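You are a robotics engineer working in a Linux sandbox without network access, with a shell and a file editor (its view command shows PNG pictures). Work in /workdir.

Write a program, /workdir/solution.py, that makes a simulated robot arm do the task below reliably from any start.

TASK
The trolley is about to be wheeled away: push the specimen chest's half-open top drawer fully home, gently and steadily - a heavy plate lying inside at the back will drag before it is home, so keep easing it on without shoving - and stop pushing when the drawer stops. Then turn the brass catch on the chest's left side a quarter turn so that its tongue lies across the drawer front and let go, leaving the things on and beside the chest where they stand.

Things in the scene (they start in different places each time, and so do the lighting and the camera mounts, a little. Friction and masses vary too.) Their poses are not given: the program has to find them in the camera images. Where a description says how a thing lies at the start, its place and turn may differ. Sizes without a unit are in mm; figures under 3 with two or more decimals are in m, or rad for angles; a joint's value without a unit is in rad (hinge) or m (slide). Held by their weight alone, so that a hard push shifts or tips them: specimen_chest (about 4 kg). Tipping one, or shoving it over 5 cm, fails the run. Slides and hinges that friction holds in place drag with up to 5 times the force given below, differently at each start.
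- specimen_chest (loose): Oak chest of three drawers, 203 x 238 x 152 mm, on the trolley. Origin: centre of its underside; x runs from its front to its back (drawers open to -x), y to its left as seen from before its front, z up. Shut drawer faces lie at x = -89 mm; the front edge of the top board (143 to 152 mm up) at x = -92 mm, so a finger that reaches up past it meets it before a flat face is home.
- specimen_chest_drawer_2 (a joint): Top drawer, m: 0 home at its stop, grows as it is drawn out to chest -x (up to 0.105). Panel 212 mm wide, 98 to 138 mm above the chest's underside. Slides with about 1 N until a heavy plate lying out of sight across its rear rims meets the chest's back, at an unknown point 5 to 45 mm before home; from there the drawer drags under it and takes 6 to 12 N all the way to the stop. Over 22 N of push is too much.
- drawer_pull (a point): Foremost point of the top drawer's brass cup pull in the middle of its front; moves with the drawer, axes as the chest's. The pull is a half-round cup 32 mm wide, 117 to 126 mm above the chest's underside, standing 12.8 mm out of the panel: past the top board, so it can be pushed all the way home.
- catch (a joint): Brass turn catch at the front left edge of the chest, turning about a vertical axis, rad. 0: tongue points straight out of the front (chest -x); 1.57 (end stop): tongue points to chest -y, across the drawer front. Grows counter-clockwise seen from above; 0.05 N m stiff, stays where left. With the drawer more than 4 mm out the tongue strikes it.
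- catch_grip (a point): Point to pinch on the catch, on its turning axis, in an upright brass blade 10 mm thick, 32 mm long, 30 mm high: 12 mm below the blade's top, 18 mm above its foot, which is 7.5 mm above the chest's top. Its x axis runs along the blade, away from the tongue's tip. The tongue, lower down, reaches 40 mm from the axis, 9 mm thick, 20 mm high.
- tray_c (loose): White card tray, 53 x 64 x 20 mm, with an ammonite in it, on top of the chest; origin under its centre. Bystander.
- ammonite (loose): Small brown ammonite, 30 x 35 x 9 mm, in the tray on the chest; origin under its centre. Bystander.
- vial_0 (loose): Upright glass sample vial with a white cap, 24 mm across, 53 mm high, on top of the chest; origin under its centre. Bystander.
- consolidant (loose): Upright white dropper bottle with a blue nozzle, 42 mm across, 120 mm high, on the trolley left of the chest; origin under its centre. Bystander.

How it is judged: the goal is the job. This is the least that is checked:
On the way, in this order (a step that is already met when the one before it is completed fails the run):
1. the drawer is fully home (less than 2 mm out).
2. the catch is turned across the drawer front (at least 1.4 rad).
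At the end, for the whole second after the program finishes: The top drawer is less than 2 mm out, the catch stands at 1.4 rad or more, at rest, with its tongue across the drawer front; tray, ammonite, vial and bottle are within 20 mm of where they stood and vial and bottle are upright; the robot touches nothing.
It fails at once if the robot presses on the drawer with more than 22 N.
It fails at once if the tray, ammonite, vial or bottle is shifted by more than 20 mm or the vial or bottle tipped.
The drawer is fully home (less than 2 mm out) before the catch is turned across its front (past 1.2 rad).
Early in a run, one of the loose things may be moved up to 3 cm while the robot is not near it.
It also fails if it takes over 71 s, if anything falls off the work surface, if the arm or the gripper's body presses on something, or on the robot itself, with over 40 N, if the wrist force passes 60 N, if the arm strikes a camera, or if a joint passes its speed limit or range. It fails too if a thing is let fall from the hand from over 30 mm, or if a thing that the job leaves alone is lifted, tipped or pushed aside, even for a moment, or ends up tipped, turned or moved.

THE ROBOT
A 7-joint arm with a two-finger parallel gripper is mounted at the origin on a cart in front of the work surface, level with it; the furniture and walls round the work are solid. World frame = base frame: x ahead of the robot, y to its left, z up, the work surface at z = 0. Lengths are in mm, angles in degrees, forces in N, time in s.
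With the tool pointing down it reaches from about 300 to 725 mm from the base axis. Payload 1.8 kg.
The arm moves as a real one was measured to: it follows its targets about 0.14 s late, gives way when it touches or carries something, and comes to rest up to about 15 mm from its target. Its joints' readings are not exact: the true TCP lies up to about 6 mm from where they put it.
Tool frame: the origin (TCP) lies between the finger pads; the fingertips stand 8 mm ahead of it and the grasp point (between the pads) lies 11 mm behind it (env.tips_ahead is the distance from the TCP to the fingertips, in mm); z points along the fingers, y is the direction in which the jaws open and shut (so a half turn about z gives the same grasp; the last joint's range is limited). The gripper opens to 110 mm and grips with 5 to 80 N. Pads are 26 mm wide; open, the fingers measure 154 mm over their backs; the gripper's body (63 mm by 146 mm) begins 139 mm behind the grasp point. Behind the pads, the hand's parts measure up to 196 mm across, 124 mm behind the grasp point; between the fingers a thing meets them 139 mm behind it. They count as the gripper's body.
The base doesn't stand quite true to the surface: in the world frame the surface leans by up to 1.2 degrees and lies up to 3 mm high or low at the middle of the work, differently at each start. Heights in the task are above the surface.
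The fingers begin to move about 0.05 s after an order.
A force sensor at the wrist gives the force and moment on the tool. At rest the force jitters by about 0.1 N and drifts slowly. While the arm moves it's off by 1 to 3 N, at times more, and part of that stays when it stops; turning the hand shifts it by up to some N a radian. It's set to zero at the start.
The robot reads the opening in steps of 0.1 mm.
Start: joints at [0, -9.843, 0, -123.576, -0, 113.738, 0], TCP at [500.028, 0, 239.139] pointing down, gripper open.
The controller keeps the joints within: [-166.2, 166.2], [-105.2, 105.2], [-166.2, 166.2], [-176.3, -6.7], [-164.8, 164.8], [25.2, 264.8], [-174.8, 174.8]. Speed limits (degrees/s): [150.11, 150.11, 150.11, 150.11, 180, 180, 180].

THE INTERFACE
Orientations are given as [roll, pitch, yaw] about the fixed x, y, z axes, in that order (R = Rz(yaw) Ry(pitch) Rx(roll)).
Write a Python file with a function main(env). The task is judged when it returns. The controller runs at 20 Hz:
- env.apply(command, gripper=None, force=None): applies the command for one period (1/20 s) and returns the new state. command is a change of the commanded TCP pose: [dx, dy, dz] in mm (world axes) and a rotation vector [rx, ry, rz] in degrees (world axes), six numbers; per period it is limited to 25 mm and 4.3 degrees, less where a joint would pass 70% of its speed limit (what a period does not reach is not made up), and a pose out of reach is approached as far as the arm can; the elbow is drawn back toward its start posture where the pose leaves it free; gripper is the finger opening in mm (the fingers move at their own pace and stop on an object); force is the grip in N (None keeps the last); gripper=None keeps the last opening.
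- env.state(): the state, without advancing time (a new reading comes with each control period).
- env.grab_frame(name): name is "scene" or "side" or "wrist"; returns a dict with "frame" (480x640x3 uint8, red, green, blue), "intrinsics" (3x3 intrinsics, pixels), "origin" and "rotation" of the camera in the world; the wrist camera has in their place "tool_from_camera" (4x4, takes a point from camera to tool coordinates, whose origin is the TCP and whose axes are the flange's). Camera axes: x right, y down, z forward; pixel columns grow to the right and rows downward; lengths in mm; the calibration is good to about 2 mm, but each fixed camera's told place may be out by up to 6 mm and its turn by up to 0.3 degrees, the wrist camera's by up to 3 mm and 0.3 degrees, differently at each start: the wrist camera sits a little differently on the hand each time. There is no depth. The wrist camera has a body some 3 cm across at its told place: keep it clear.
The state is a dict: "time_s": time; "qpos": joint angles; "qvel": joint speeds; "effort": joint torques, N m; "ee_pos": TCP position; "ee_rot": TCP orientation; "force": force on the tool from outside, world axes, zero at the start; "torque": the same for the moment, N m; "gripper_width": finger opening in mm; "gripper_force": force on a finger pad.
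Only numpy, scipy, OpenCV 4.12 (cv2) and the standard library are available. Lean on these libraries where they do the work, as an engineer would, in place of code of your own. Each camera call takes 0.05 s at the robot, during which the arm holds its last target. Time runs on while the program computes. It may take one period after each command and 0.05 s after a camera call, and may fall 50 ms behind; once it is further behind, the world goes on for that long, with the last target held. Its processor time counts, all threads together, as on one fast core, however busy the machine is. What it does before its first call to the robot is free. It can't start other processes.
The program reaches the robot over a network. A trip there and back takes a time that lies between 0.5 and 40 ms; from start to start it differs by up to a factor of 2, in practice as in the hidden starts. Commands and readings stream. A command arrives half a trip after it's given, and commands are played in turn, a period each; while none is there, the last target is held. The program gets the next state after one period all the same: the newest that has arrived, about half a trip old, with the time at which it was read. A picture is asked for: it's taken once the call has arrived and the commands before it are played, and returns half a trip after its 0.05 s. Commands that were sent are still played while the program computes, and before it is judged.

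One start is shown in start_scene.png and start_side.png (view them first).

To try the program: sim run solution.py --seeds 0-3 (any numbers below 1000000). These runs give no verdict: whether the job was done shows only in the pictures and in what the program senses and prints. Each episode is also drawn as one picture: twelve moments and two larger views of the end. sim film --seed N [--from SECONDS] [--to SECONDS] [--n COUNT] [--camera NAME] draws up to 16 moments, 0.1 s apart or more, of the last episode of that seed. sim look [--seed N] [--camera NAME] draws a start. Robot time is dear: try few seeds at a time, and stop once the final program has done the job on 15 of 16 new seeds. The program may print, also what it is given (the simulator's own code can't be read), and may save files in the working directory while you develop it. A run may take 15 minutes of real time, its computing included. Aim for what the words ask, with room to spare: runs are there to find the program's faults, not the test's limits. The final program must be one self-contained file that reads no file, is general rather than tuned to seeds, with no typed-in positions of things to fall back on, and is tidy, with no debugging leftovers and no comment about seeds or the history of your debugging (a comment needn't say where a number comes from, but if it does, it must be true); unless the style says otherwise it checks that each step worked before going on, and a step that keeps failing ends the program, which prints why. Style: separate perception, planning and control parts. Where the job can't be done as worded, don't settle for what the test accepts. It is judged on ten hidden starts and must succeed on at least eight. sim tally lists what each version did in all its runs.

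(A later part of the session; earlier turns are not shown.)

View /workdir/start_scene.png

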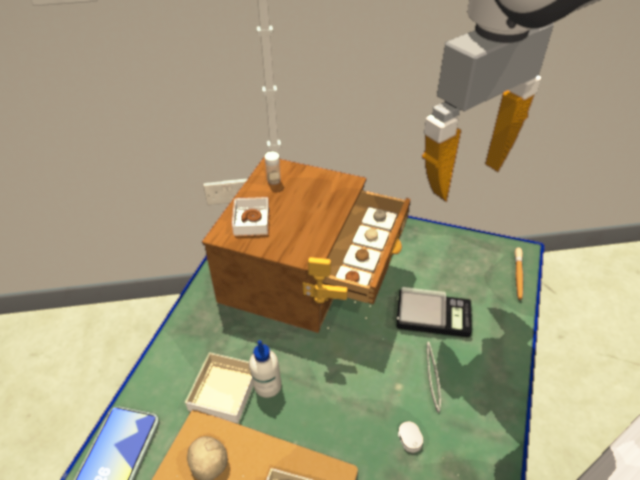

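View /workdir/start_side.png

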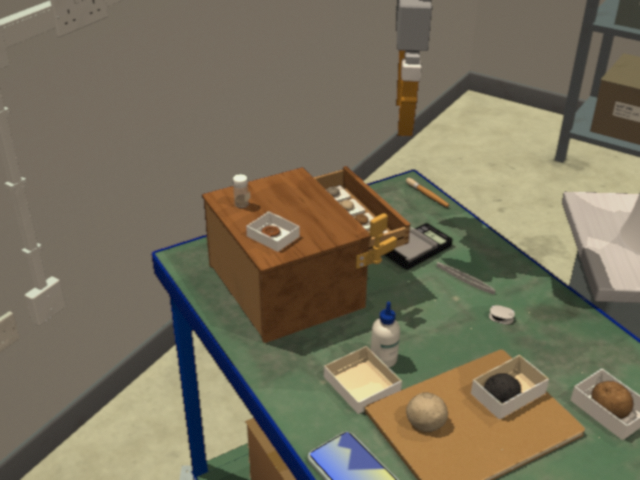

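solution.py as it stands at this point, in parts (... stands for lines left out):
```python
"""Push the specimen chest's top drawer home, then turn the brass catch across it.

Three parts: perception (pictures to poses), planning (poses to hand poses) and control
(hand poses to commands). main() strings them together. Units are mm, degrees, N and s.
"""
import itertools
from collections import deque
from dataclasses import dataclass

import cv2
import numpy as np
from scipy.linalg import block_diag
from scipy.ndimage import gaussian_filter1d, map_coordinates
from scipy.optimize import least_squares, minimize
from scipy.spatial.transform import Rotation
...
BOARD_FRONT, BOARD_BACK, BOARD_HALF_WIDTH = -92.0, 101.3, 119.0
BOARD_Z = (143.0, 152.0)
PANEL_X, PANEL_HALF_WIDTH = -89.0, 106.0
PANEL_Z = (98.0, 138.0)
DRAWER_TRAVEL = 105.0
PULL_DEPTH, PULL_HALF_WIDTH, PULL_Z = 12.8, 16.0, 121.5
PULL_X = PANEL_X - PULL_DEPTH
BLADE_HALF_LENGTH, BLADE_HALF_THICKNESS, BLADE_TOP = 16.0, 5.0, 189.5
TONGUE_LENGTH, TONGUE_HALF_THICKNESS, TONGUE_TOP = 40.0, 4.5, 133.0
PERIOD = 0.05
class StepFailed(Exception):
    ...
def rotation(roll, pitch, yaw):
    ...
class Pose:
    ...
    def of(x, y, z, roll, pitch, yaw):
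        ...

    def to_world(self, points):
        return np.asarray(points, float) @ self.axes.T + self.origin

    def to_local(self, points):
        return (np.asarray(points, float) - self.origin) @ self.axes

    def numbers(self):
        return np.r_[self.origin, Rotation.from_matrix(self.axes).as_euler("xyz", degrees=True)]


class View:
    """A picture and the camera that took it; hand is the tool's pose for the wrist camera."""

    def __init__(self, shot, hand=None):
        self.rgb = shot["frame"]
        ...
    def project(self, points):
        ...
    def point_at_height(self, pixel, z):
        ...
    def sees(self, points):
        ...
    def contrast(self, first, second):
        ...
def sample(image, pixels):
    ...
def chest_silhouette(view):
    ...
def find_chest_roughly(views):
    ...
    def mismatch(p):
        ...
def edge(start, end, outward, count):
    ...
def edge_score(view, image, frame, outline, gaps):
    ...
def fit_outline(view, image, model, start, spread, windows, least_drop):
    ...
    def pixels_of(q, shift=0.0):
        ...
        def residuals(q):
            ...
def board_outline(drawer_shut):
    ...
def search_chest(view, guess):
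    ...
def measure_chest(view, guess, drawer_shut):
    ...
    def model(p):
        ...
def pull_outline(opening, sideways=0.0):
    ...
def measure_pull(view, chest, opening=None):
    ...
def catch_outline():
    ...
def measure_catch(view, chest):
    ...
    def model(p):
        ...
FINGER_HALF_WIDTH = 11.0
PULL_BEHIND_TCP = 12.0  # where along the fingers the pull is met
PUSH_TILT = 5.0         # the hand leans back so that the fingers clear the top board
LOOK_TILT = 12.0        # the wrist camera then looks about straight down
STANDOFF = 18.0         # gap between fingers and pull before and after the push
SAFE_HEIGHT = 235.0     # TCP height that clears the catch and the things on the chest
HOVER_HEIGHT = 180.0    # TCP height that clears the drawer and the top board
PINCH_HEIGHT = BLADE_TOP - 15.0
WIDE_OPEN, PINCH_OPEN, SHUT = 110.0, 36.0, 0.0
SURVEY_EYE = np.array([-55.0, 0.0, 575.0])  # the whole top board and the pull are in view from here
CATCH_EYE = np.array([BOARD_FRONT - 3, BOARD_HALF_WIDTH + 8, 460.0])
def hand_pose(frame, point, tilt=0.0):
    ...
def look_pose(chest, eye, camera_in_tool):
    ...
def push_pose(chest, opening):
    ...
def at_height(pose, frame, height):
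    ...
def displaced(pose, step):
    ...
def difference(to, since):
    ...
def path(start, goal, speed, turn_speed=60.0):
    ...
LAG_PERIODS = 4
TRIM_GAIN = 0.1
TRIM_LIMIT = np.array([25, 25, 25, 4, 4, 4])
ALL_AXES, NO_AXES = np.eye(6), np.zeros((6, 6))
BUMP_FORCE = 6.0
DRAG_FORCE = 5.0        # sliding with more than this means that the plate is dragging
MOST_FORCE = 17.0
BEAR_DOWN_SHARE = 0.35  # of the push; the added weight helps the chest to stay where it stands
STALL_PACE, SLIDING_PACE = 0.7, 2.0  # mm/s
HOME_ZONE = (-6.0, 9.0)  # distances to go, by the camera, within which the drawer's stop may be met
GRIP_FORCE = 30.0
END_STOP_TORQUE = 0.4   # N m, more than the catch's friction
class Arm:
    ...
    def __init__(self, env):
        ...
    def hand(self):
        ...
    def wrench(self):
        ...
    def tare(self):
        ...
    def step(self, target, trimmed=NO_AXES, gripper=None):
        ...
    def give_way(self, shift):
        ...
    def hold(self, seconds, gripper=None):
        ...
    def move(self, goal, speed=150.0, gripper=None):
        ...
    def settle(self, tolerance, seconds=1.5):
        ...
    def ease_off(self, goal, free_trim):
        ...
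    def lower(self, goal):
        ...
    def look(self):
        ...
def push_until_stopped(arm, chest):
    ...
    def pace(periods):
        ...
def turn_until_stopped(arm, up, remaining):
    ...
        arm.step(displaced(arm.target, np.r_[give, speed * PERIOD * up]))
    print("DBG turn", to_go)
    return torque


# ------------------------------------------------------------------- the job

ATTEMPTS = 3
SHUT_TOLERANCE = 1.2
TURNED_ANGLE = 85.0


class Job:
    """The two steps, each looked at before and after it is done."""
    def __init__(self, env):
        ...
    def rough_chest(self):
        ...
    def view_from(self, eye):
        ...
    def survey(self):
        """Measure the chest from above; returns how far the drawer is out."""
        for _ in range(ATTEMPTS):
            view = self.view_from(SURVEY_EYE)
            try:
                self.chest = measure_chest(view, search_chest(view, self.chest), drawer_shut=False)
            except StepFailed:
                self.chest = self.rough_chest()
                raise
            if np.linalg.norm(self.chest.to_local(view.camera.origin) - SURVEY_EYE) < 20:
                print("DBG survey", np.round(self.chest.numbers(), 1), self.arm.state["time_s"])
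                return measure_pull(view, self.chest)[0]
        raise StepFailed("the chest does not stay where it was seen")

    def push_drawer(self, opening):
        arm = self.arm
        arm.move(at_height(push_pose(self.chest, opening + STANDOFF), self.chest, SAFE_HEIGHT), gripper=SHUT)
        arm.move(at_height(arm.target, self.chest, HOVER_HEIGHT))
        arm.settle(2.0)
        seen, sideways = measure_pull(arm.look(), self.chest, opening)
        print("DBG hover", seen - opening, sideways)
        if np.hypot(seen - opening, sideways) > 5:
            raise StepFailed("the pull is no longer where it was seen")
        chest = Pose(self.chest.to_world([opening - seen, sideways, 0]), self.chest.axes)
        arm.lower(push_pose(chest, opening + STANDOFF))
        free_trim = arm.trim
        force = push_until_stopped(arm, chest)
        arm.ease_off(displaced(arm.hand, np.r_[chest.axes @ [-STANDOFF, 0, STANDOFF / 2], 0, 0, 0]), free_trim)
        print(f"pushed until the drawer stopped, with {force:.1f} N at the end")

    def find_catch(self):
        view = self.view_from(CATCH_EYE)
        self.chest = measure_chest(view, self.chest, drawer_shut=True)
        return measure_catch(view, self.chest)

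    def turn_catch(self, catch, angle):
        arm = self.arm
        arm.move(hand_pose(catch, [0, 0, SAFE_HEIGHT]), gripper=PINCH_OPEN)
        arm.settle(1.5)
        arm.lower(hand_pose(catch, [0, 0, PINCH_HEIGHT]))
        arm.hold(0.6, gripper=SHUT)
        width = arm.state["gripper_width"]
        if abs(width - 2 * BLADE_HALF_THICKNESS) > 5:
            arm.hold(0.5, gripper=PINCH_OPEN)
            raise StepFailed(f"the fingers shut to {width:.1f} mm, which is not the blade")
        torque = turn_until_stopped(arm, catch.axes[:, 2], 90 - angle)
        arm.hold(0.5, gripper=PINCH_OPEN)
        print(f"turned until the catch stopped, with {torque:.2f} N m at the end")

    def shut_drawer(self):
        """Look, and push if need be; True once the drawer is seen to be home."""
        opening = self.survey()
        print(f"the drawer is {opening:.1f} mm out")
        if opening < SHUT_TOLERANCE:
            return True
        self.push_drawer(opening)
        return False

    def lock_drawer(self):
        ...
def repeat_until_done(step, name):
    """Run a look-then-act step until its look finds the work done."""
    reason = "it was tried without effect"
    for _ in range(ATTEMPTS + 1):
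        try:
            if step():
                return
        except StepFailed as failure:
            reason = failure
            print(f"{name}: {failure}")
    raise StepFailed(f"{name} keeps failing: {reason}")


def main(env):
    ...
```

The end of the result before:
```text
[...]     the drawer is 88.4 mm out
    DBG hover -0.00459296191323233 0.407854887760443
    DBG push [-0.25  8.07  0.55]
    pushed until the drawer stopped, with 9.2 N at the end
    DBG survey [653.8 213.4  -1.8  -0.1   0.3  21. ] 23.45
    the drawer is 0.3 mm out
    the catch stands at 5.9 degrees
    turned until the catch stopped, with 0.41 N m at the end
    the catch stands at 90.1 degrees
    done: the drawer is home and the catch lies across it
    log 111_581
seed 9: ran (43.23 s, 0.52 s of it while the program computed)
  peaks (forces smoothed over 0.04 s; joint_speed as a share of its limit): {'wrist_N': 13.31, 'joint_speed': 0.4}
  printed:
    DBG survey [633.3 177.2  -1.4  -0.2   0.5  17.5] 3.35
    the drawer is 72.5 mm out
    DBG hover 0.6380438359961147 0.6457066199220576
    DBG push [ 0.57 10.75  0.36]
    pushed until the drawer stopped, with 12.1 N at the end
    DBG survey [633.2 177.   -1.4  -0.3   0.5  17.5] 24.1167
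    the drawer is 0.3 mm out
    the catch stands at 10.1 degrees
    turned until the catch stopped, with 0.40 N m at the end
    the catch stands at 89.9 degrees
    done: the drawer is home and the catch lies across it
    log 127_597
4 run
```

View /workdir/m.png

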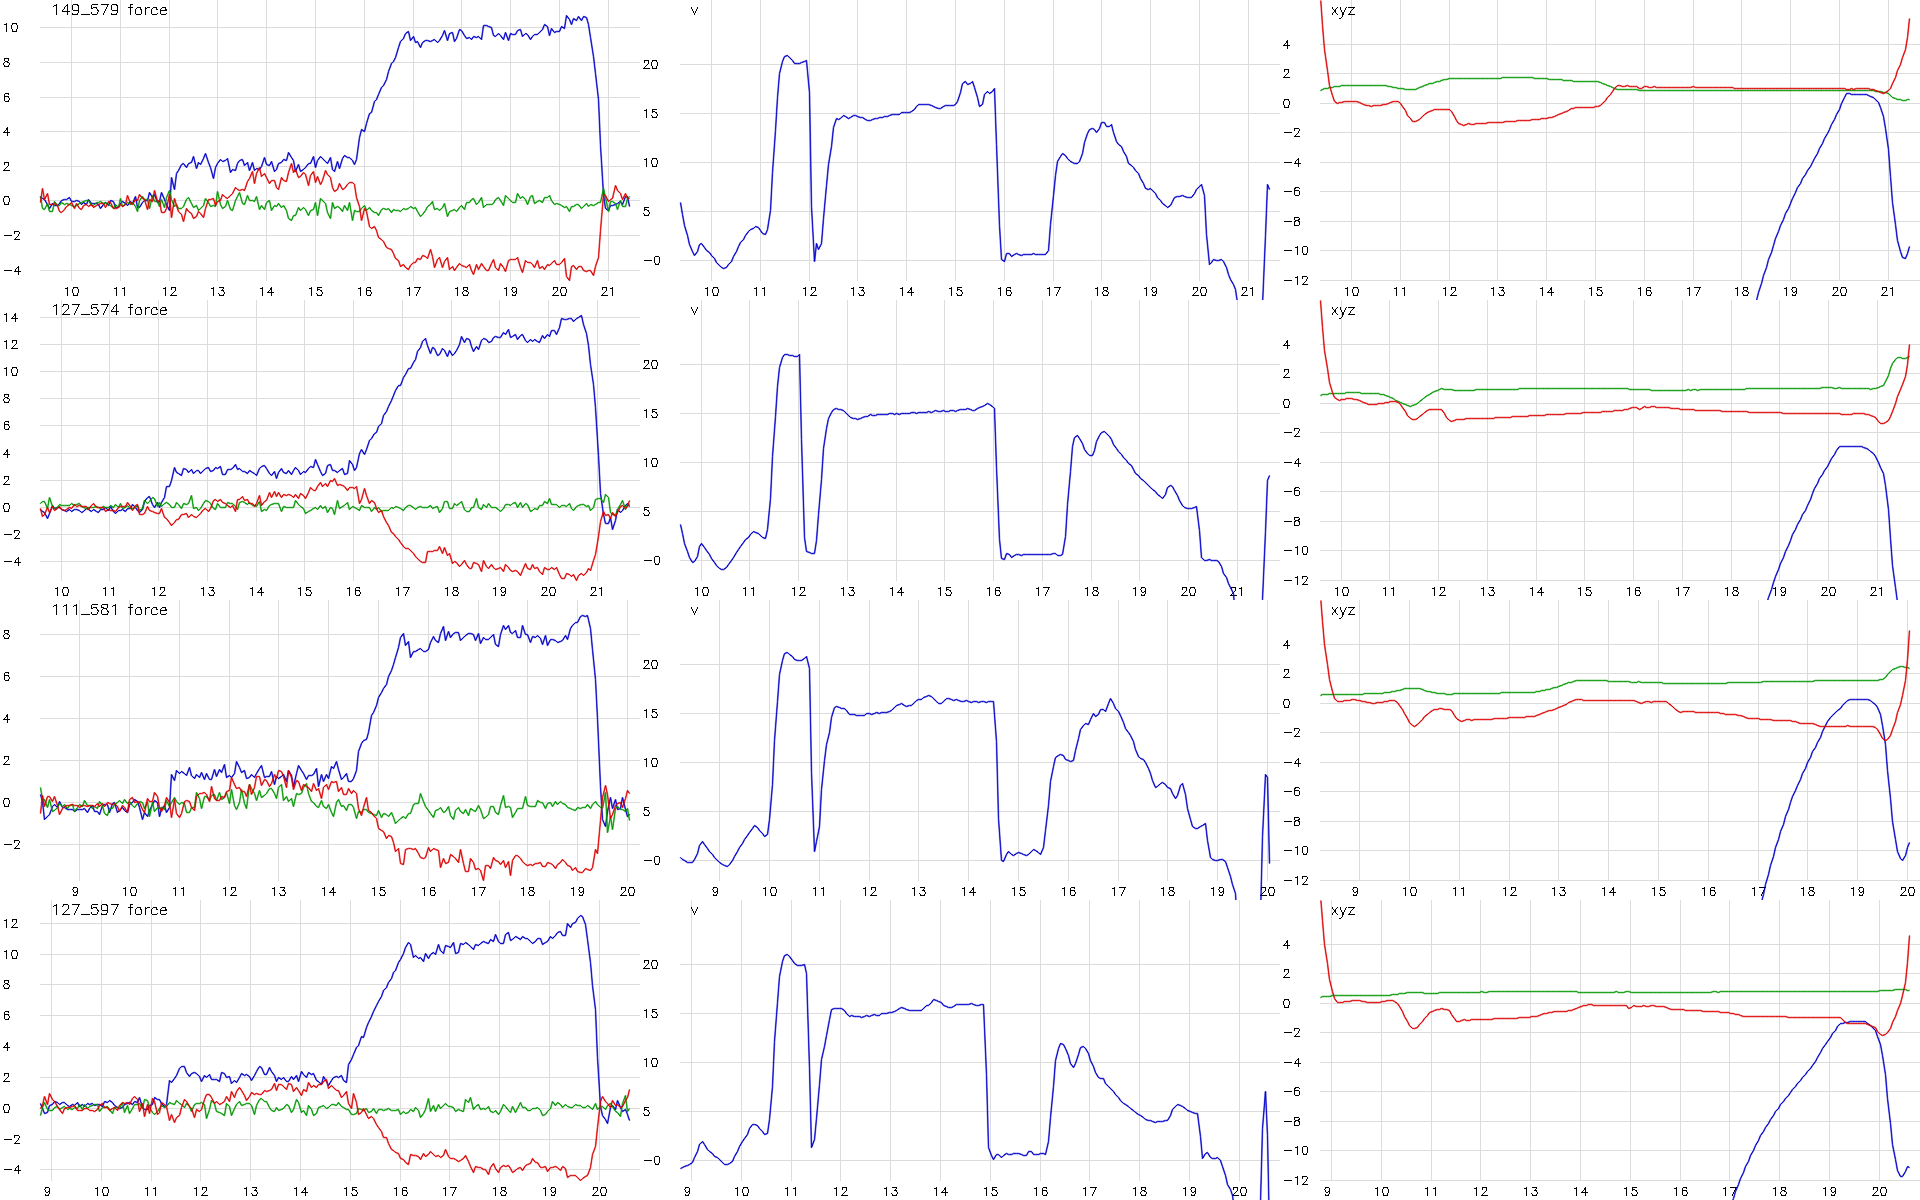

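```bash
cd /workdir; python3 - <<'E'
s=open('solution.py').read()
s=''.join(l for l in s.splitlines(True) if 'DBG' not in l)
def rep(a,b):
    global s
    assert a in s,a
    s=s.replace(a,b)
rep('''print(f"pushed until the drawer stopped, with {force:.1f} N at the end")''','''print(f"the push ended at {force:.1f} N")''')
rep('''print(f"turned until the catch stopped, with {torque:.2f} N m at the end")''','''print(f"the turn ended at {torque:.2f} N m")''')
rep('''        print(f"the drawer is {opening:.1f} mm out")''','''        x, y, _ = self.chest.origin
        print(f"the chest stands at ({x:.1f}, {y:.1f}) mm, its drawer {opening:.1f} mm out")''')
rep('''
    def numbers(self):
        return np.r_[self.origin, Rotation.from_matrix(self.axes).as_euler("xyz", degrees=True)]
''','')
rep("main() strings them together.","The job, at the end, strings them together.").__class__
rep("strings them together. Units are","strings them together.\nUnits are")
rep('''    for _ in range(ATTEMPTS + 1):
        try:
            if step():''','''    for _ in range(ATTEMPTS):
        try:
            if step():''')
rep("ATTEMPTS = 3","ATTEMPTS = 4")
rep('''    def push_drawer(self, opening):
''','''    def push_drawer(self, opening):
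        """Check from just above that the pull is still there, go down before it and push it home."""
''')
rep('''    def turn_catch(self, catch, angle):
''','''    def turn_catch(self, catch, angle):
        """Pinch the blade, turn it to its end stop and let go."""
''')
open('solution.py','w').write(s)
E
cat solution.py > f1.py; cat >> f1.py <<'E'

_s=Job.survey;_n=[0]
def survey(self):
    if _n[0]==0: self.chest=displaced(self.chest,np.array([-22,-20,0,0,0,0.]))
    o=_s(self);_n[0]+=1
    if _n[0]==1: self.chest=displaced(self.chest,np.array([20,-18,0,0,0,0.]))
    return o
Job.survey=survey
_t=turn_until_stopped;_m=[0]
def turn_until_stopped(arm,up,r):
    _m[0]+=1
    return _t(arm,up,r-(35 if _m[0]==1 else 0))
E
cat solution.py > f2.py; cat >> f2.py <<'E'

_p=push_until_stopped;_m=[0]
def push_until_stopped(arm,chest):
    global HOME_ZONE
    _m[0]+=1;HOME_ZONE=(5,9) if _m[0]==1 else (-6,9)
    return _p(arm,chest)
E
sim run f1.py --seeds 10; sim run f2.py --seeds 11; cat solution.py
```

```text
seed 10: ran (64.98 s, 0.75 s of it while the program computed)
  peaks (forces smoothed over 0.04 s; joint_speed as a share of its limit): {'wrist_N': 11.58, 'joint_speed': 0.39}
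  printed:
    the chest stands at (688.9, 150.6) mm, its drawer 71.1 mm out
    shutting the drawer: only 43% of the pull's outline was found
    the chest stands at (668.7, 168.4) mm, its drawer 71.0 mm out
    the push ended at 10.6 N
    the chest stands at (668.6, 168.4) mm, its drawer 0.1 mm out
    the catch stands at 4.0 degrees
    the turn ended at 0.22 N m
    the catch stands at 60.4 degrees
    the turn ended at 0.42 N m
    the catch stands at 90.1 degrees
    done: the drawer is home and the catch lies across it
seed 10 drawn, picture: /workdir/pics/film_21_10.png
1 run
seed 11: ran (62.47 s, 0.55 s of it while the program computed)
  peaks (forces smoothed over 0.04 s; joint_speed as a share of its limit): {'wrist_N': 11.3, 'joint_speed': 0.41}
  printed:
    the chest stands at (686.4, 150.5) mm, its drawer 77.5 mm out
    the push ended at 9.8 N
    the chest stands at (686.4, 150.1) mm, its drawer 6.6 mm out
    the push ended at 10.4 N
    the chest stands at (686.5, 150.1) mm, its drawer 0.3 mm out
    the catch stands at 14.0 degrees
    the turn ended at 0.43 N m
    the catch stands at 90.4 degrees
    done: the drawer is home and the catch lies across it
seed 11 drawn, picture: /workdir/pics/film_22_11.png
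1 run
"""Push the specimen chest's top drawer home, then turn the brass catch across it.

Three parts: perception (pictures to poses), planning (poses to hand poses) and control
(hand poses to commands). The job, at the end, strings them together.
Units are mm, degrees, N and s.
"""
import itertools
from collections import deque
from dataclasses import dataclass

import cv2
import numpy as np
from scipy.linalg import block_diag
from scipy.ndimage import gaussian_filter1d, map_coordinates
from scipy.optimize import least_squares, minimize
from scipy.spatial.transform import Rotation

# Shape of the chest, in its own frame.
BOARD_FRONT, BOARD_BACK, BOARD_HALF_WIDTH = -92.0, 101.3, 119.0
BOARD_Z = (143.0, 152.0)
PANEL_X, PANEL_HALF_WIDTH = -89.0, 106.0
PANEL_Z = (98.0, 138.0)
DRAWER_TRAVEL = 105.0
PULL_DEPTH, PULL_HALF_WIDTH, PULL_Z = 12.8, 16.0, 121.5
PULL_X = PANEL_X - PULL_DEPTH
BLADE_HALF_LENGTH, BLADE_HALF_THICKNESS, BLADE_TOP = 16.0, 5.0, 189.5
TONGUE_LENGTH, TONGUE_HALF_THICKNESS, TONGUE_TOP = 40.0, 4.5, 133.0

PERIOD = 0.05


class StepFailed(Exception):
    """A step did not work; the message says why."""


def rotation(roll, pitch, yaw):
    return Rotation.from_euler("xyz", [roll, pitch, yaw], degrees=True).as_matrix()


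# ---------------------------------------------------------------- perception

@dataclass
class Pose:
    """A rigid frame in the world."""
    origin: np.ndarray
    axes: np.ndarray

    @staticmethod
    def of(x, y, z, roll, pitch, yaw):
        return Pose(np.array([x, y, z], float), rotation(roll, pitch, yaw))

    def to_world(self, points):
        return np.asarray(points, float) @ self.axes.T + self.origin

    def to_local(self, points):
        return (np.asarray(points, float) - self.origin) @ self.axes


class View:
    """A picture and the camera that took it; hand is the tool's pose for the wrist camera."""

    def __init__(self, shot, hand=None):
        self.rgb = shot["frame"]
        self.intrinsics = np.asarray(shot["intrinsics"])
        self.hand = hand
        if hand is None:
            self.camera = Pose.of(*shot["origin"], *shot["rotation"])
        else:
            mount = np.asarray(shot["tool_from_camera"])
            self.camera = Pose(hand.to_world(mount[:3, 3]), hand.axes @ mount[:3, :3])

    def project(self, points):
        rays = self.camera.to_local(points) @ self.intrinsics.T
        return rays[..., :2] / rays[..., 2:]

    def point_at_height(self, pixel, z):
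        ray = self.camera.axes @ np.linalg.solve(self.intrinsics, [*pixel, 1.0])
        return self.camera.origin + ray * (z - self.camera.origin[2]) / ray[2]

    def sees(self, points):
        """Which points lie in the wrist picture, clear of the wide-open fingers."""
        pixels = self.project(points)
        framed = np.all((pixels > 6) & (pixels < np.array(self.rgb.shape[1::-1]) - 6), axis=-1)
        eye, target = self.hand.to_local(self.camera.origin), self.hand.to_local(points)
        at_tips = eye + (target - eye) * (-eye[2] / (target[..., 2:] - eye[2]))
        return framed & ((at_tips[..., 0] > 18) | (abs(at_tips[..., 1]) < 46))

    def contrast(self, first, second):
        """Ratio of two colour channels, which shading leaves nearly unchanged."""
        a, b = (self.rgb[..., c].astype(np.float32) for c in (first, second))
        return (a - b) / (a + b + 4)


def sample(image, pixels):
    return map_coordinates(image, [pixels[..., 1], pixels[..., 0]], order=1, mode="nearest")


def chest_silhouette(view):
    """The filled warm-coloured blob that holds the most oak."""
    hsv = cv2.cvtColor(view.rgb, cv2.COLOR_RGB2HSV)
    oak = cv2.inRange(hsv, (3, 120, 15), (14, 255, 255))
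    warm = cv2.inRange(hsv, (3, 120, 15), (28, 255, 255))
    if cv2.countNonZero(oak) < 2000:
        raise StepFailed("no oak chest in a fixed camera's picture")
    labels = cv2.connectedComponents(warm)[1]
    blob = (labels == np.bincount(labels[oak > 0]).argmax()).astype(np.uint8)
    outline = cv2.findContours(blob, cv2.RETR_EXTERNAL, cv2.CHAIN_APPROX_SIMPLE)[0]
    return cv2.drawContours(blob, outline, -1, 1, cv2.FILLED)


def find_chest_roughly(views):
    """The chest pose that, with some drawer opening, best explains the fixed cameras' silhouettes."""
    masks = [chest_silhouette(view) for view in views]

    def mismatch(p):
        chest = Pose.of(p[0], p[1], 0, 0, 0, p[2])
        boxes = [((BOARD_FRONT, BOARD_BACK), (-BOARD_HALF_WIDTH, BOARD_HALF_WIDTH), (0, BOARD_Z[1])),
                 ((PANEL_X - p[3], 0), (-PANEL_HALF_WIDTH, PANEL_HALF_WIDTH), PANEL_Z)]
        total = 0.0
        for view, mask in zip(views, masks):
            drawn = np.zeros_like(mask)
            for box in boxes:
                corners = view.project(chest.to_world(list(itertools.product(*box))))
                cv2.fillConvexPoly(drawn, cv2.convexHull((corners * 16).astype(np.int32)), 1, shift=4)
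            total += cv2.countNonZero(drawn ^ mask) / cv2.countNonZero(mask)
        return total / len(views)

    centre = np.mean([view.point_at_height(np.argwhere(mask).mean(0)[::-1], 0.6 * BOARD_Z[1])
                      for view, mask in zip(views, masks)], axis=0)
    fits = []
    for yaw in range(-180, 180, 30):
        start = np.r_[Pose.of(*centre, 0, 0, yaw).to_world([20, 0, 0])[:2], yaw, 0.7 * DRAWER_TRAVEL]
        simplex = np.vstack([start, start + np.diag([15, 15, 10, 15])])
        fits.append(minimize(mismatch, start, method="Nelder-Mead",
                             options=dict(initial_simplex=simplex, xatol=1, fatol=2e-3, maxfev=150)))
    best = min(fits, key=lambda fit: fit.fun)
    if best.fun > 0.5:
        raise StepFailed("the oak blob does not have the chest's outline")
    return Pose.of(best.x[0], best.x[1], 0, 0, 0, best.x[2])


def edge(start, end, outward, count):
    """Points along a straight level edge, each followed by its outward direction."""
    return np.hstack([np.linspace(start, end, count), np.tile([*outward, 0.0], (count, 1))])


def edge_score(view, image, frame, outline, gaps):
    """How much brighter image is just inside the outline than just outside it."""
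    points, outward = frame.to_world(outline[..., :3]), outline[..., 3:] @ frame.axes.T
    drop = sum(sample(image, view.project(points - gap * outward)) -
               sample(image, view.project(points + gap * outward)) for gap in gaps)
    return np.mean(drop * view.sees(points), axis=-1) / len(gaps)


def fit_outline(view, image, model, start, spread, windows, least_drop):
    """Fit model(p) -> (frame, outline) to the falling edges of image, with a weak pull to start.

    Returns p and the share of the visible outline that ends up on an edge.
    """
    start = np.asarray(start, float)
    p = start

    def pixels_of(q, shift=0.0):
        frame, outline = model(q)
        return view.project(frame.to_world(outline[:, :3] + shift * outline[:, 3:]))

    for window in windows:
        frame, outline = model(p)
        visible = view.sees(frame.to_world(outline[:, :3]))
        pixels = pixels_of(p)
        normals = pixels_of(p, 1.0) - pixels
        normals /= np.linalg.norm(normals, axis=1, keepdims=True)
        steps = np.arange(-window, window + 0.1, 0.25)
        profiles = sample(image, pixels[:, None] + steps[:, None] * normals[:, None])
        drops = -10 * gaussian_filter1d(profiles, 3, axis=1, order=1, mode="nearest")
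        found = visible & (drops.max(axis=1) > least_drop)
        targets = pixels + steps[drops.argmax(axis=1), None] * normals

        def residuals(q):
            return np.r_[np.sum((pixels_of(q) - targets) * normals, axis=1)[found], (q - start) / spread]

        fit = least_squares(residuals, p, loss="cauchy", f_scale=max(0.7, window / 6), xtol=1e-6, ftol=1e-4)
        p = fit.x
    return p, np.sum(abs(fit.fun[:-len(p)]) < 1.5) / max(visible.sum(), 20)


def board_outline(drawer_shut):
    """Edges of the top board that stand out against the background when seen from above."""
    front, back, side, top = BOARD_FRONT, BOARD_BACK, BOARD_HALF_WIDTH, BOARD_Z[1]
    edges = [edge((back, 4 - side, top), (back, side - 4, top), (1, 0), 40)]
    for sign in (1, -1):
        inner = PULL_HALF_WIDTH + 4 if drawer_shut else PANEL_HALF_WIDTH + 3
        edges += [edge((front + 4, sign * side, top), (back - 4, sign * side, top), (0, sign), 40),
                  edge((front, sign * inner, top), (front, sign * (side - 3), top), (-1, 0), 25 if drawer_shut else 5)]
    return np.vstack(edges)


def search_chest(view, guess):
    """Grid search for the top board in a wrist picture, well around a rough pose."""
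    redness = view.contrast(0, 1)
    outline = board_outline(drawer_shut=False)[::3]
    shifts = np.array(list(itertools.product(np.arange(-44, 45, 4.0), np.arange(-44, 45, 4.0), [0], [0], [0], [0])))
    best_score, best = -np.inf, guess
    for turn in np.arange(-15, 16, 3.0):
        frame = Pose(guess.origin, guess.axes @ rotation(0, 0, turn))
        scores = edge_score(view, redness, frame, outline + shifts[:, None], (4, 14))
        if scores.max() > best_score:
            best_score, best = scores.max(), Pose(frame.to_world(shifts[scores.argmax(), :3]), frame.axes)
    return best


def measure_chest(view, guess, drawer_shut):
    """Chest pose from the top board's edges in a wrist picture."""
    outline = board_outline(drawer_shut)
    pivot = np.array([BOARD_FRONT, 0, BOARD_Z[1]])

    def model(p):
        axes = guess.axes @ rotation(*p[3:])
        return Pose(guess.to_world(pivot + p[:3]) - axes @ pivot, axes), outline

    spread = np.array([20, 20, 4, 0.4, 0.4, 5])
    p, share = fit_outline(view, view.contrast(0, 1), model, np.zeros(6), spread, (14, 6, 3), 0.04)
    if share < 0.6:
        raise StepFailed(f"only {share:.0%} of the top board's outline was found")
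    return model(p)[0]


def pull_outline(opening, sideways=0.0):
    """Front arc of the pull seen from above, in the chest's frame."""
    angles = np.radians(np.linspace(-50, 50, 21))
    outward = np.c_[-np.cos(angles), np.sin(angles), np.zeros_like(angles)]
    return np.hstack([[PANEL_X - opening, sideways, PULL_Z] + outward * [PULL_DEPTH, PULL_HALF_WIDTH, 0], outward])


def measure_pull(view, chest, opening=None):
    """How far the pull is out and to the left; searched for along its travel unless opening is known."""
    warmth = view.contrast(0, 2)
    if opening is None:
        openings = np.arange(-3, DRAWER_TRAVEL + 5, 1.0)
        scores = edge_score(view, warmth, chest, np.array([pull_outline(d) for d in openings]), (1.5, 4))
        opening, windows = openings[scores.argmax()], (4, 3)
    else:
        windows = (10, 4, 3)
    p, share = fit_outline(view, warmth, lambda q: (chest, pull_outline(*q)), [opening, 0], 5.0, windows, 0.1)
    if share < 0.65:
        raise StepFailed(f"only {share:.0%} of the pull's outline was found")
    return p


def catch_outline():
    """Edges of the blade and the tongue seen from above, in the catch's frame."""
    blade_z, tongue_tip = BLADE_TOP - 2, -TONGUE_LENGTH
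    edges = [edge((BLADE_HALF_LENGTH, -3, blade_z), (BLADE_HALF_LENGTH, 3, blade_z), (1, 0), 7),
             edge((tongue_tip, -3, TONGUE_TOP), (tongue_tip, 3, TONGUE_TOP), (-1, 0), 5)]
    for sign in (1, -1):
        blade_y, tongue_y = sign * BLADE_HALF_THICKNESS, sign * TONGUE_HALF_THICKNESS
        edges += [edge((8, blade_y, blade_z), (13, blade_y, blade_z), (0, sign), 6),
                  edge((-13, blade_y, blade_z), (-8, blade_y, blade_z), (0, sign), 6),
                  edge((tongue_tip + 2, tongue_y, TONGUE_TOP), (-23, tongue_y, TONGUE_TOP), (0, sign), 10)]
    return np.vstack(edges)


def measure_catch(view, chest):
    """The catch's frame (on its axis, level with the chest's underside) and its angle."""
    brass = view.contrast(1, 2) - abs(view.contrast(0, 1))
    outline = catch_outline()

    def model(p):
        return Pose(chest.to_world([p[0], p[1], 0]), chest.axes @ rotation(0, 0, p[2])), outline

    corner = np.array([BOARD_FRONT, BOARD_HALF_WIDTH])
    places = corner + np.array(list(itertools.product(np.arange(-16, 7, 1.5), np.arange(-2, 21, 1.5))))
    best_score, start = -np.inf, None
    for angle in np.arange(-40, 101, 4.0):
        frame = model([0, 0, angle])[0]
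        shifts = np.c_[places @ rotation(0, 0, angle)[:2, :2], np.zeros((len(places), 4))]
        scores = edge_score(view, brass, frame, outline[::2] + shifts[:, None], (2,))
        if scores.max() > best_score:
            best_score, start = scores.max(), [*places[scores.argmax()], angle]
    p, share = fit_outline(view, brass, model, start, np.array([5, 5, 10]), (4, 3), 0.08)
    if share < 0.55:
        raise StepFailed(f"only {share:.0%} of the catch's outline was found")
    return model(p)[0], p[2]


# ------------------------------------------------------------------ planning

FINGER_HALF_WIDTH = 11.0
PULL_BEHIND_TCP = 12.0  # where along the fingers the pull is met
PUSH_TILT = 5.0         # the hand leans back so that the fingers clear the top board
LOOK_TILT = 12.0        # the wrist camera then looks about straight down
STANDOFF = 18.0         # gap between fingers and pull before and after the push
SAFE_HEIGHT = 235.0     # TCP height that clears the catch and the things on the chest
HOVER_HEIGHT = 180.0    # TCP height that clears the drawer and the top board
PINCH_HEIGHT = BLADE_TOP - 15.0
WIDE_OPEN, PINCH_OPEN, SHUT = 110.0, 36.0, 0.0
SURVEY_EYE = np.array([-55.0, 0.0, 575.0])  # the whole top board and the pull are in view from here
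CATCH_EYE = np.array([BOARD_FRONT - 3, BOARD_HALF_WIDTH + 8, 460.0])


def hand_pose(frame, point, tilt=0.0):
    """Hand at a point of frame, fingers down and tipped toward frame x, jaws along frame y."""
    return Pose(frame.to_world(point), frame.axes @ rotation(180, -tilt, 0))


def look_pose(chest, eye, camera_in_tool):
    """Hand pose that puts the wrist camera at eye (chest frame)."""
    pose = hand_pose(chest, eye, LOOK_TILT)
    return Pose(pose.to_world(-camera_in_tool), pose.axes)


def push_pose(chest, opening):
    """Hand pose in which the edge of the shut fingers meets the pull of a drawer that far out."""
    pose = hand_pose(chest, [PULL_X - opening, 0, PULL_Z], PUSH_TILT)
    return Pose(pose.to_world([-FINGER_HALF_WIDTH, 0, PULL_BEHIND_TCP]), pose.axes)


def at_height(pose, frame, height):
    """The same pose, moved along frame z to that height."""
    x, y, _ = frame.to_local(pose.origin)
    return Pose(frame.to_world([x, y, height]), pose.axes)


def displaced(pose, step):
    """The pose after a shift and a rotation vector, both in world axes."""
    return Pose(pose.origin + step[:3], Rotation.from_rotvec(step[3:], degrees=True).as_matrix() @ pose.axes)


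def difference(to, since):
    """Shift and rotation vector, in world axes, that take one pose to another."""
    return np.r_[to.origin - since.origin, Rotation.from_matrix(to.axes @ since.axes.T).as_rotvec(degrees=True)]


def path(start, goal, speed, turn_speed=60.0):
    """One pose per control period along a straight line, eased at both ends."""
    step = difference(goal, start)
    seconds = 1.5 * max(np.linalg.norm(step[:3]) / speed, np.linalg.norm(step[3:]) / turn_speed, 0.25)
    shares = np.linspace(0, 1, int(seconds / PERIOD) + 1)[1:]
    return [displaced(start, share * step) for share in shares ** 2 * (3 - 2 * shares)]


# ------------------------------------------------------------------- control

LAG_PERIODS = 4
TRIM_GAIN = 0.1
TRIM_LIMIT = np.array([25, 25, 25, 4, 4, 4])
ALL_AXES, NO_AXES = np.eye(6), np.zeros((6, 6))
BUMP_FORCE = 6.0
DRAG_FORCE = 5.0        # sliding with more than this means that the plate is dragging
MOST_FORCE = 17.0
BEAR_DOWN_SHARE = 0.35  # of the push; the added weight helps the chest to stay where it stands
STALL_PACE, SLIDING_PACE = 0.7, 2.0  # mm/s
HOME_ZONE = (-6.0, 9.0)  # distances to go, by the camera, within which the drawer's stop may be met
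GRIP_FORCE = 30.0
END_STOP_TORQUE = 0.4   # N m, more than the catch's friction


class Arm:
    """Sends target poses, with a slowly learnt trim that takes out the arm's sag and friction."""

    def __init__(self, env):
        self.env = env
        self.camera_in_tool = np.asarray(env.grab_frame("wrist")["tool_from_camera"])[:3, 3]
        self.state = env.state()
        self.target = self.commanded = self.hand
        self.sent = deque([self.target] * LAG_PERIODS, maxlen=LAG_PERIODS)
        self.trim = np.zeros(6)
        self.wrenches = deque([np.zeros(6)], maxlen=6)
        self.bias = np.zeros(6)

    @property
    def hand(self):
        return Pose.of(*self.state["ee_pos"], *self.state["ee_rot"])

    @property
    def wrench(self):
        """Force and moment on the tool since the last tare, lightly smoothed."""
        return np.mean(list(self.wrenches)[-3:], axis=0) - self.bias

    def tare(self):
        self.bias = np.mean(self.wrenches, axis=0)

    def step(self, target, trimmed=NO_AXES, gripper=None):
        """One period toward target; trimmed projects onto the directions in which errors are taken out."""
        error = difference(self.sent[0], self.hand)
        self.trim = np.clip(self.trim + TRIM_GAIN * trimmed @ error, -TRIM_LIMIT, TRIM_LIMIT)
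        command = displaced(target, self.trim)
        self.state = self.env.apply(difference(command, self.commanded), gripper, GRIP_FORCE)
        self.target, self.commanded = target, command
        self.sent.append(target)
        self.wrenches.append(np.r_[self.state["force"], self.state["torque"]])

    def give_way(self, shift):
        self.trim = self.trim + np.r_[shift, 0, 0, 0]

    def hold(self, seconds, gripper=None):
        for _ in range(round(seconds / PERIOD)):
            self.step(self.target, gripper=gripper)

    def move(self, goal, speed=150.0, gripper=None):
        for pose in path(self.target, goal, speed):
            self.step(pose, gripper=gripper)
        self.hold(LAG_PERIODS * PERIOD)

    def settle(self, tolerance, seconds=1.5):
        for _ in range(round(seconds / PERIOD)):
            error = difference(self.target, self.hand)
            if max(np.linalg.norm(error[:3]), np.linalg.norm(error[3:])) < tolerance:
                return
            self.step(self.target, ALL_AXES)

    def ease_off(self, goal, free_trim):
        """Leave a contact for goal, going back to the trim that held before the arm was loaded."""
        self.target, self.trim = displaced(self.commanded, -free_trim), free_trim
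        self.move(goal)

    def lower(self, goal):
        """Go carefully to goal; if the fingers meet something, go back."""
        start, free_trim = self.target, self.trim
        self.tare()
        for pose in path(start, goal, 60.0) + [goal] * 12:
            self.step(pose, ALL_AXES)
            if np.linalg.norm(self.wrench[:3]) > BUMP_FORCE:
                self.ease_off(start, free_trim)
                raise StepFailed("the fingers met something on the way down")
        self.hold(0.2)
        self.tare()

    def look(self):
        """A wrist picture, taken once the hand is still."""
        for _ in range(15):
            before = self.hand
            self.hold(0.1)
            if np.linalg.norm(self.hand.origin - before.origin) < 0.2:
                break
        shot = self.env.grab_frame("wrist")
        self.state = self.env.state()
        return View(shot, self.hand)


def push_until_stopped(arm, chest):
    """Advance steadily along the chest's x axis until the drawer stops; returns the force then.

    The arm is springy, so the hand stalls twice: at the plate, until the push has built up, and at
    the stop. The chest slides with little more force than the plate, so the stop is told by where
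    the hand stalls and by what it was sliding against before, and not by force alone.
    """
    ahead, up = chest.axes[:, 0], chest.axes[:, 2]
    home = push_pose(chest, 0).origin
    across = np.eye(3) - np.outer(ahead, ahead)
    track = deque([(arm.state["time_s"], (home - arm.hand.origin) @ ahead)] * 9, maxlen=9)
    sliding_forces = deque([0.0], maxlen=9)

    def pace(periods):
        (then, far), (now, near) = track[-1 - periods], track[-1]
        return (far - near) / max(now - then, PERIOD)

    speed = 0.0
    for _ in range(round(25 / PERIOD)):
        force = -arm.wrench[:3] @ ahead
        to_go = (home - arm.hand.origin) @ ahead
        track.append((arm.state["time_s"], to_go))
        if pace(2) > SLIDING_PACE:
            sliding_forces.append(force)
        dragged = np.median(sliding_forces) > DRAG_FORCE
        stopped = pace(8) < STALL_PACE and to_go < (HOME_ZONE[1] if dragged else -1)
        if stopped or force > MOST_FORCE or to_go < HOME_ZONE[0]:
            break
        speed = min(speed + 2, np.interp(to_go, [6, 20], [4, 16]))
        target = displaced(arm.target, np.r_[speed * PERIOD * ahead, 0, 0, 0])
        if force < DRAG_FORCE:
            arm.step(target, block_diag(across, np.eye(3)))
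        else:
            # Friction now holds the fingers on the pull, so forces are steered across the push, not places.
            sunk = max(0.0, (home - arm.hand.origin) @ up - 1.5)
            bear_down = max(0.0, BEAR_DOWN_SHARE * force - 1.5 * sunk)
            arm.give_way(0.12 * across @ (arm.wrench[:3] - bear_down * up))
            arm.step(target, block_diag(np.zeros((3, 3)), np.eye(3)))
    return force


def turn_until_stopped(arm, up, remaining):
    """Turn the hand about up until the catch resists, giving way to side forces; returns the torque then."""
    start = arm.hand
    speed = 0.0
    for _ in range(round(10 / PERIOD)):
        to_go = remaining - difference(arm.hand, start)[3:] @ up
        force, torque = arm.wrench[:3], -arm.wrench[3:] @ up
        if torque > END_STOP_TORQUE or to_go < -6:
            break
        speed = min(speed + 3, np.interp(to_go, [3, 20], [6, 30]))
        give = 0.06 * (force - np.clip(force, -1.5, 1.5))
        arm.step(displaced(arm.target, np.r_[give, speed * PERIOD * up]))
    return torque


# ------------------------------------------------------------------- the job

ATTEMPTS = 4
SHUT_TOLERANCE = 1.2
TURNED_ANGLE = 85.0


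class Job:
    """The two steps, each looked at before and after it is done."""

    def __init__(self, env):
        self.env = env
        self.chest = self.rough_chest()
        self.arm = Arm(env)

    def rough_chest(self):
        return find_chest_roughly([View(self.env.grab_frame(name)) for name in ("scene", "side")])

    def view_from(self, eye):
        """Rise clear of the chest, then take a wrist picture from eye (chest frame)."""
        arm = self.arm
        if self.chest.to_local(arm.target.origin)[2] < SAFE_HEIGHT - 10:
            arm.move(at_height(arm.target, self.chest, SAFE_HEIGHT))
        arm.move(look_pose(self.chest, eye, arm.camera_in_tool), gripper=WIDE_OPEN)
        arm.settle(3.0)
        return arm.look()

    def survey(self):
        """Measure the chest from above; returns how far the drawer is out."""
        for _ in range(ATTEMPTS):
            view = self.view_from(SURVEY_EYE)
            try:
                self.chest = measure_chest(view, search_chest(view, self.chest), drawer_shut=False)
            except StepFailed:
                self.chest = self.rough_chest()
                raise
            if np.linalg.norm(self.chest.to_local(view.camera.origin) - SURVEY_EYE) < 20:
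                return measure_pull(view, self.chest)[0]
        raise StepFailed("the chest does not stay where it was seen")

    def push_drawer(self, opening):
        """Check from just above that the pull is still there, go down before it and push it home."""
        arm = self.arm
        arm.move(at_height(push_pose(self.chest, opening + STANDOFF), self.chest, SAFE_HEIGHT), gripper=SHUT)
        arm.move(at_height(arm.target, self.chest, HOVER_HEIGHT))
        arm.settle(2.0)
        seen, sideways = measure_pull(arm.look(), self.chest, opening)
        if np.hypot(seen - opening, sideways) > 5:
            raise StepFailed("the pull is no longer where it was seen")
        chest = Pose(self.chest.to_world([opening - seen, sideways, 0]), self.chest.axes)
        arm.lower(push_pose(chest, opening + STANDOFF))
        free_trim = arm.trim
        force = push_until_stopped(arm, chest)
        arm.ease_off(displaced(arm.hand, np.r_[chest.axes @ [-STANDOFF, 0, STANDOFF / 2], 0, 0, 0]), free_trim)
        print(f"the push ended at {force:.1f} N")

    def find_catch(self):
        view = self.view_from(CATCH_EYE)
        self.chest = measure_chest(view, self.chest, drawer_shut=True)
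        return measure_catch(view, self.chest)

    def turn_catch(self, catch, angle):
        """Pinch the blade, turn it to its end stop and let go."""
        arm = self.arm
        arm.move(hand_pose(catch, [0, 0, SAFE_HEIGHT]), gripper=PINCH_OPEN)
        arm.settle(1.5)
        arm.lower(hand_pose(catch, [0, 0, PINCH_HEIGHT]))
        arm.hold(0.6, gripper=SHUT)
        width = arm.state["gripper_width"]
        if abs(width - 2 * BLADE_HALF_THICKNESS) > 5:
            arm.hold(0.5, gripper=PINCH_OPEN)
            raise StepFailed(f"the fingers shut to {width:.1f} mm, which is not the blade")
        torque = turn_until_stopped(arm, catch.axes[:, 2], 90 - angle)
        arm.hold(0.5, gripper=PINCH_OPEN)
        print(f"the turn ended at {torque:.2f} N m")

    def shut_drawer(self):
        """Look, and push if need be; True once the drawer is seen to be home."""
        opening = self.survey()
        x, y, _ = self.chest.origin
        print(f"the chest stands at ({x:.1f}, {y:.1f}) mm, its drawer {opening:.1f} mm out")
        if opening < SHUT_TOLERANCE:
            return True
        self.push_drawer(opening)
        return False

    def lock_drawer(self):
        """Look, and turn if need be; True once the catch is seen to lie across the drawer."""
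        catch, angle = self.find_catch()
        print(f"the catch stands at {angle:.1f} degrees")
        if angle > TURNED_ANGLE:
            return True
        self.turn_catch(catch, angle)
        return False


def repeat_until_done(step, name):
    """Run a look-then-act step until its look finds the work done."""
    reason = "it was tried without effect"
    for _ in range(ATTEMPTS):
        try:
            if step():
                return
        except StepFailed as failure:
            reason = failure
            print(f"{name}: {failure}")
    raise StepFailed(f"{name} keeps failing: {reason}")


def main(env):
    try:
        job = Job(env)
        repeat_until_done(job.shut_drawer, "shutting the drawer")
        repeat_until_done(job.lock_drawer, "turning the catch")
        print("done: the drawer is home and the catch lies across it")
    except StepFailed as failure:
        print(f"giving up: {failure}")
```

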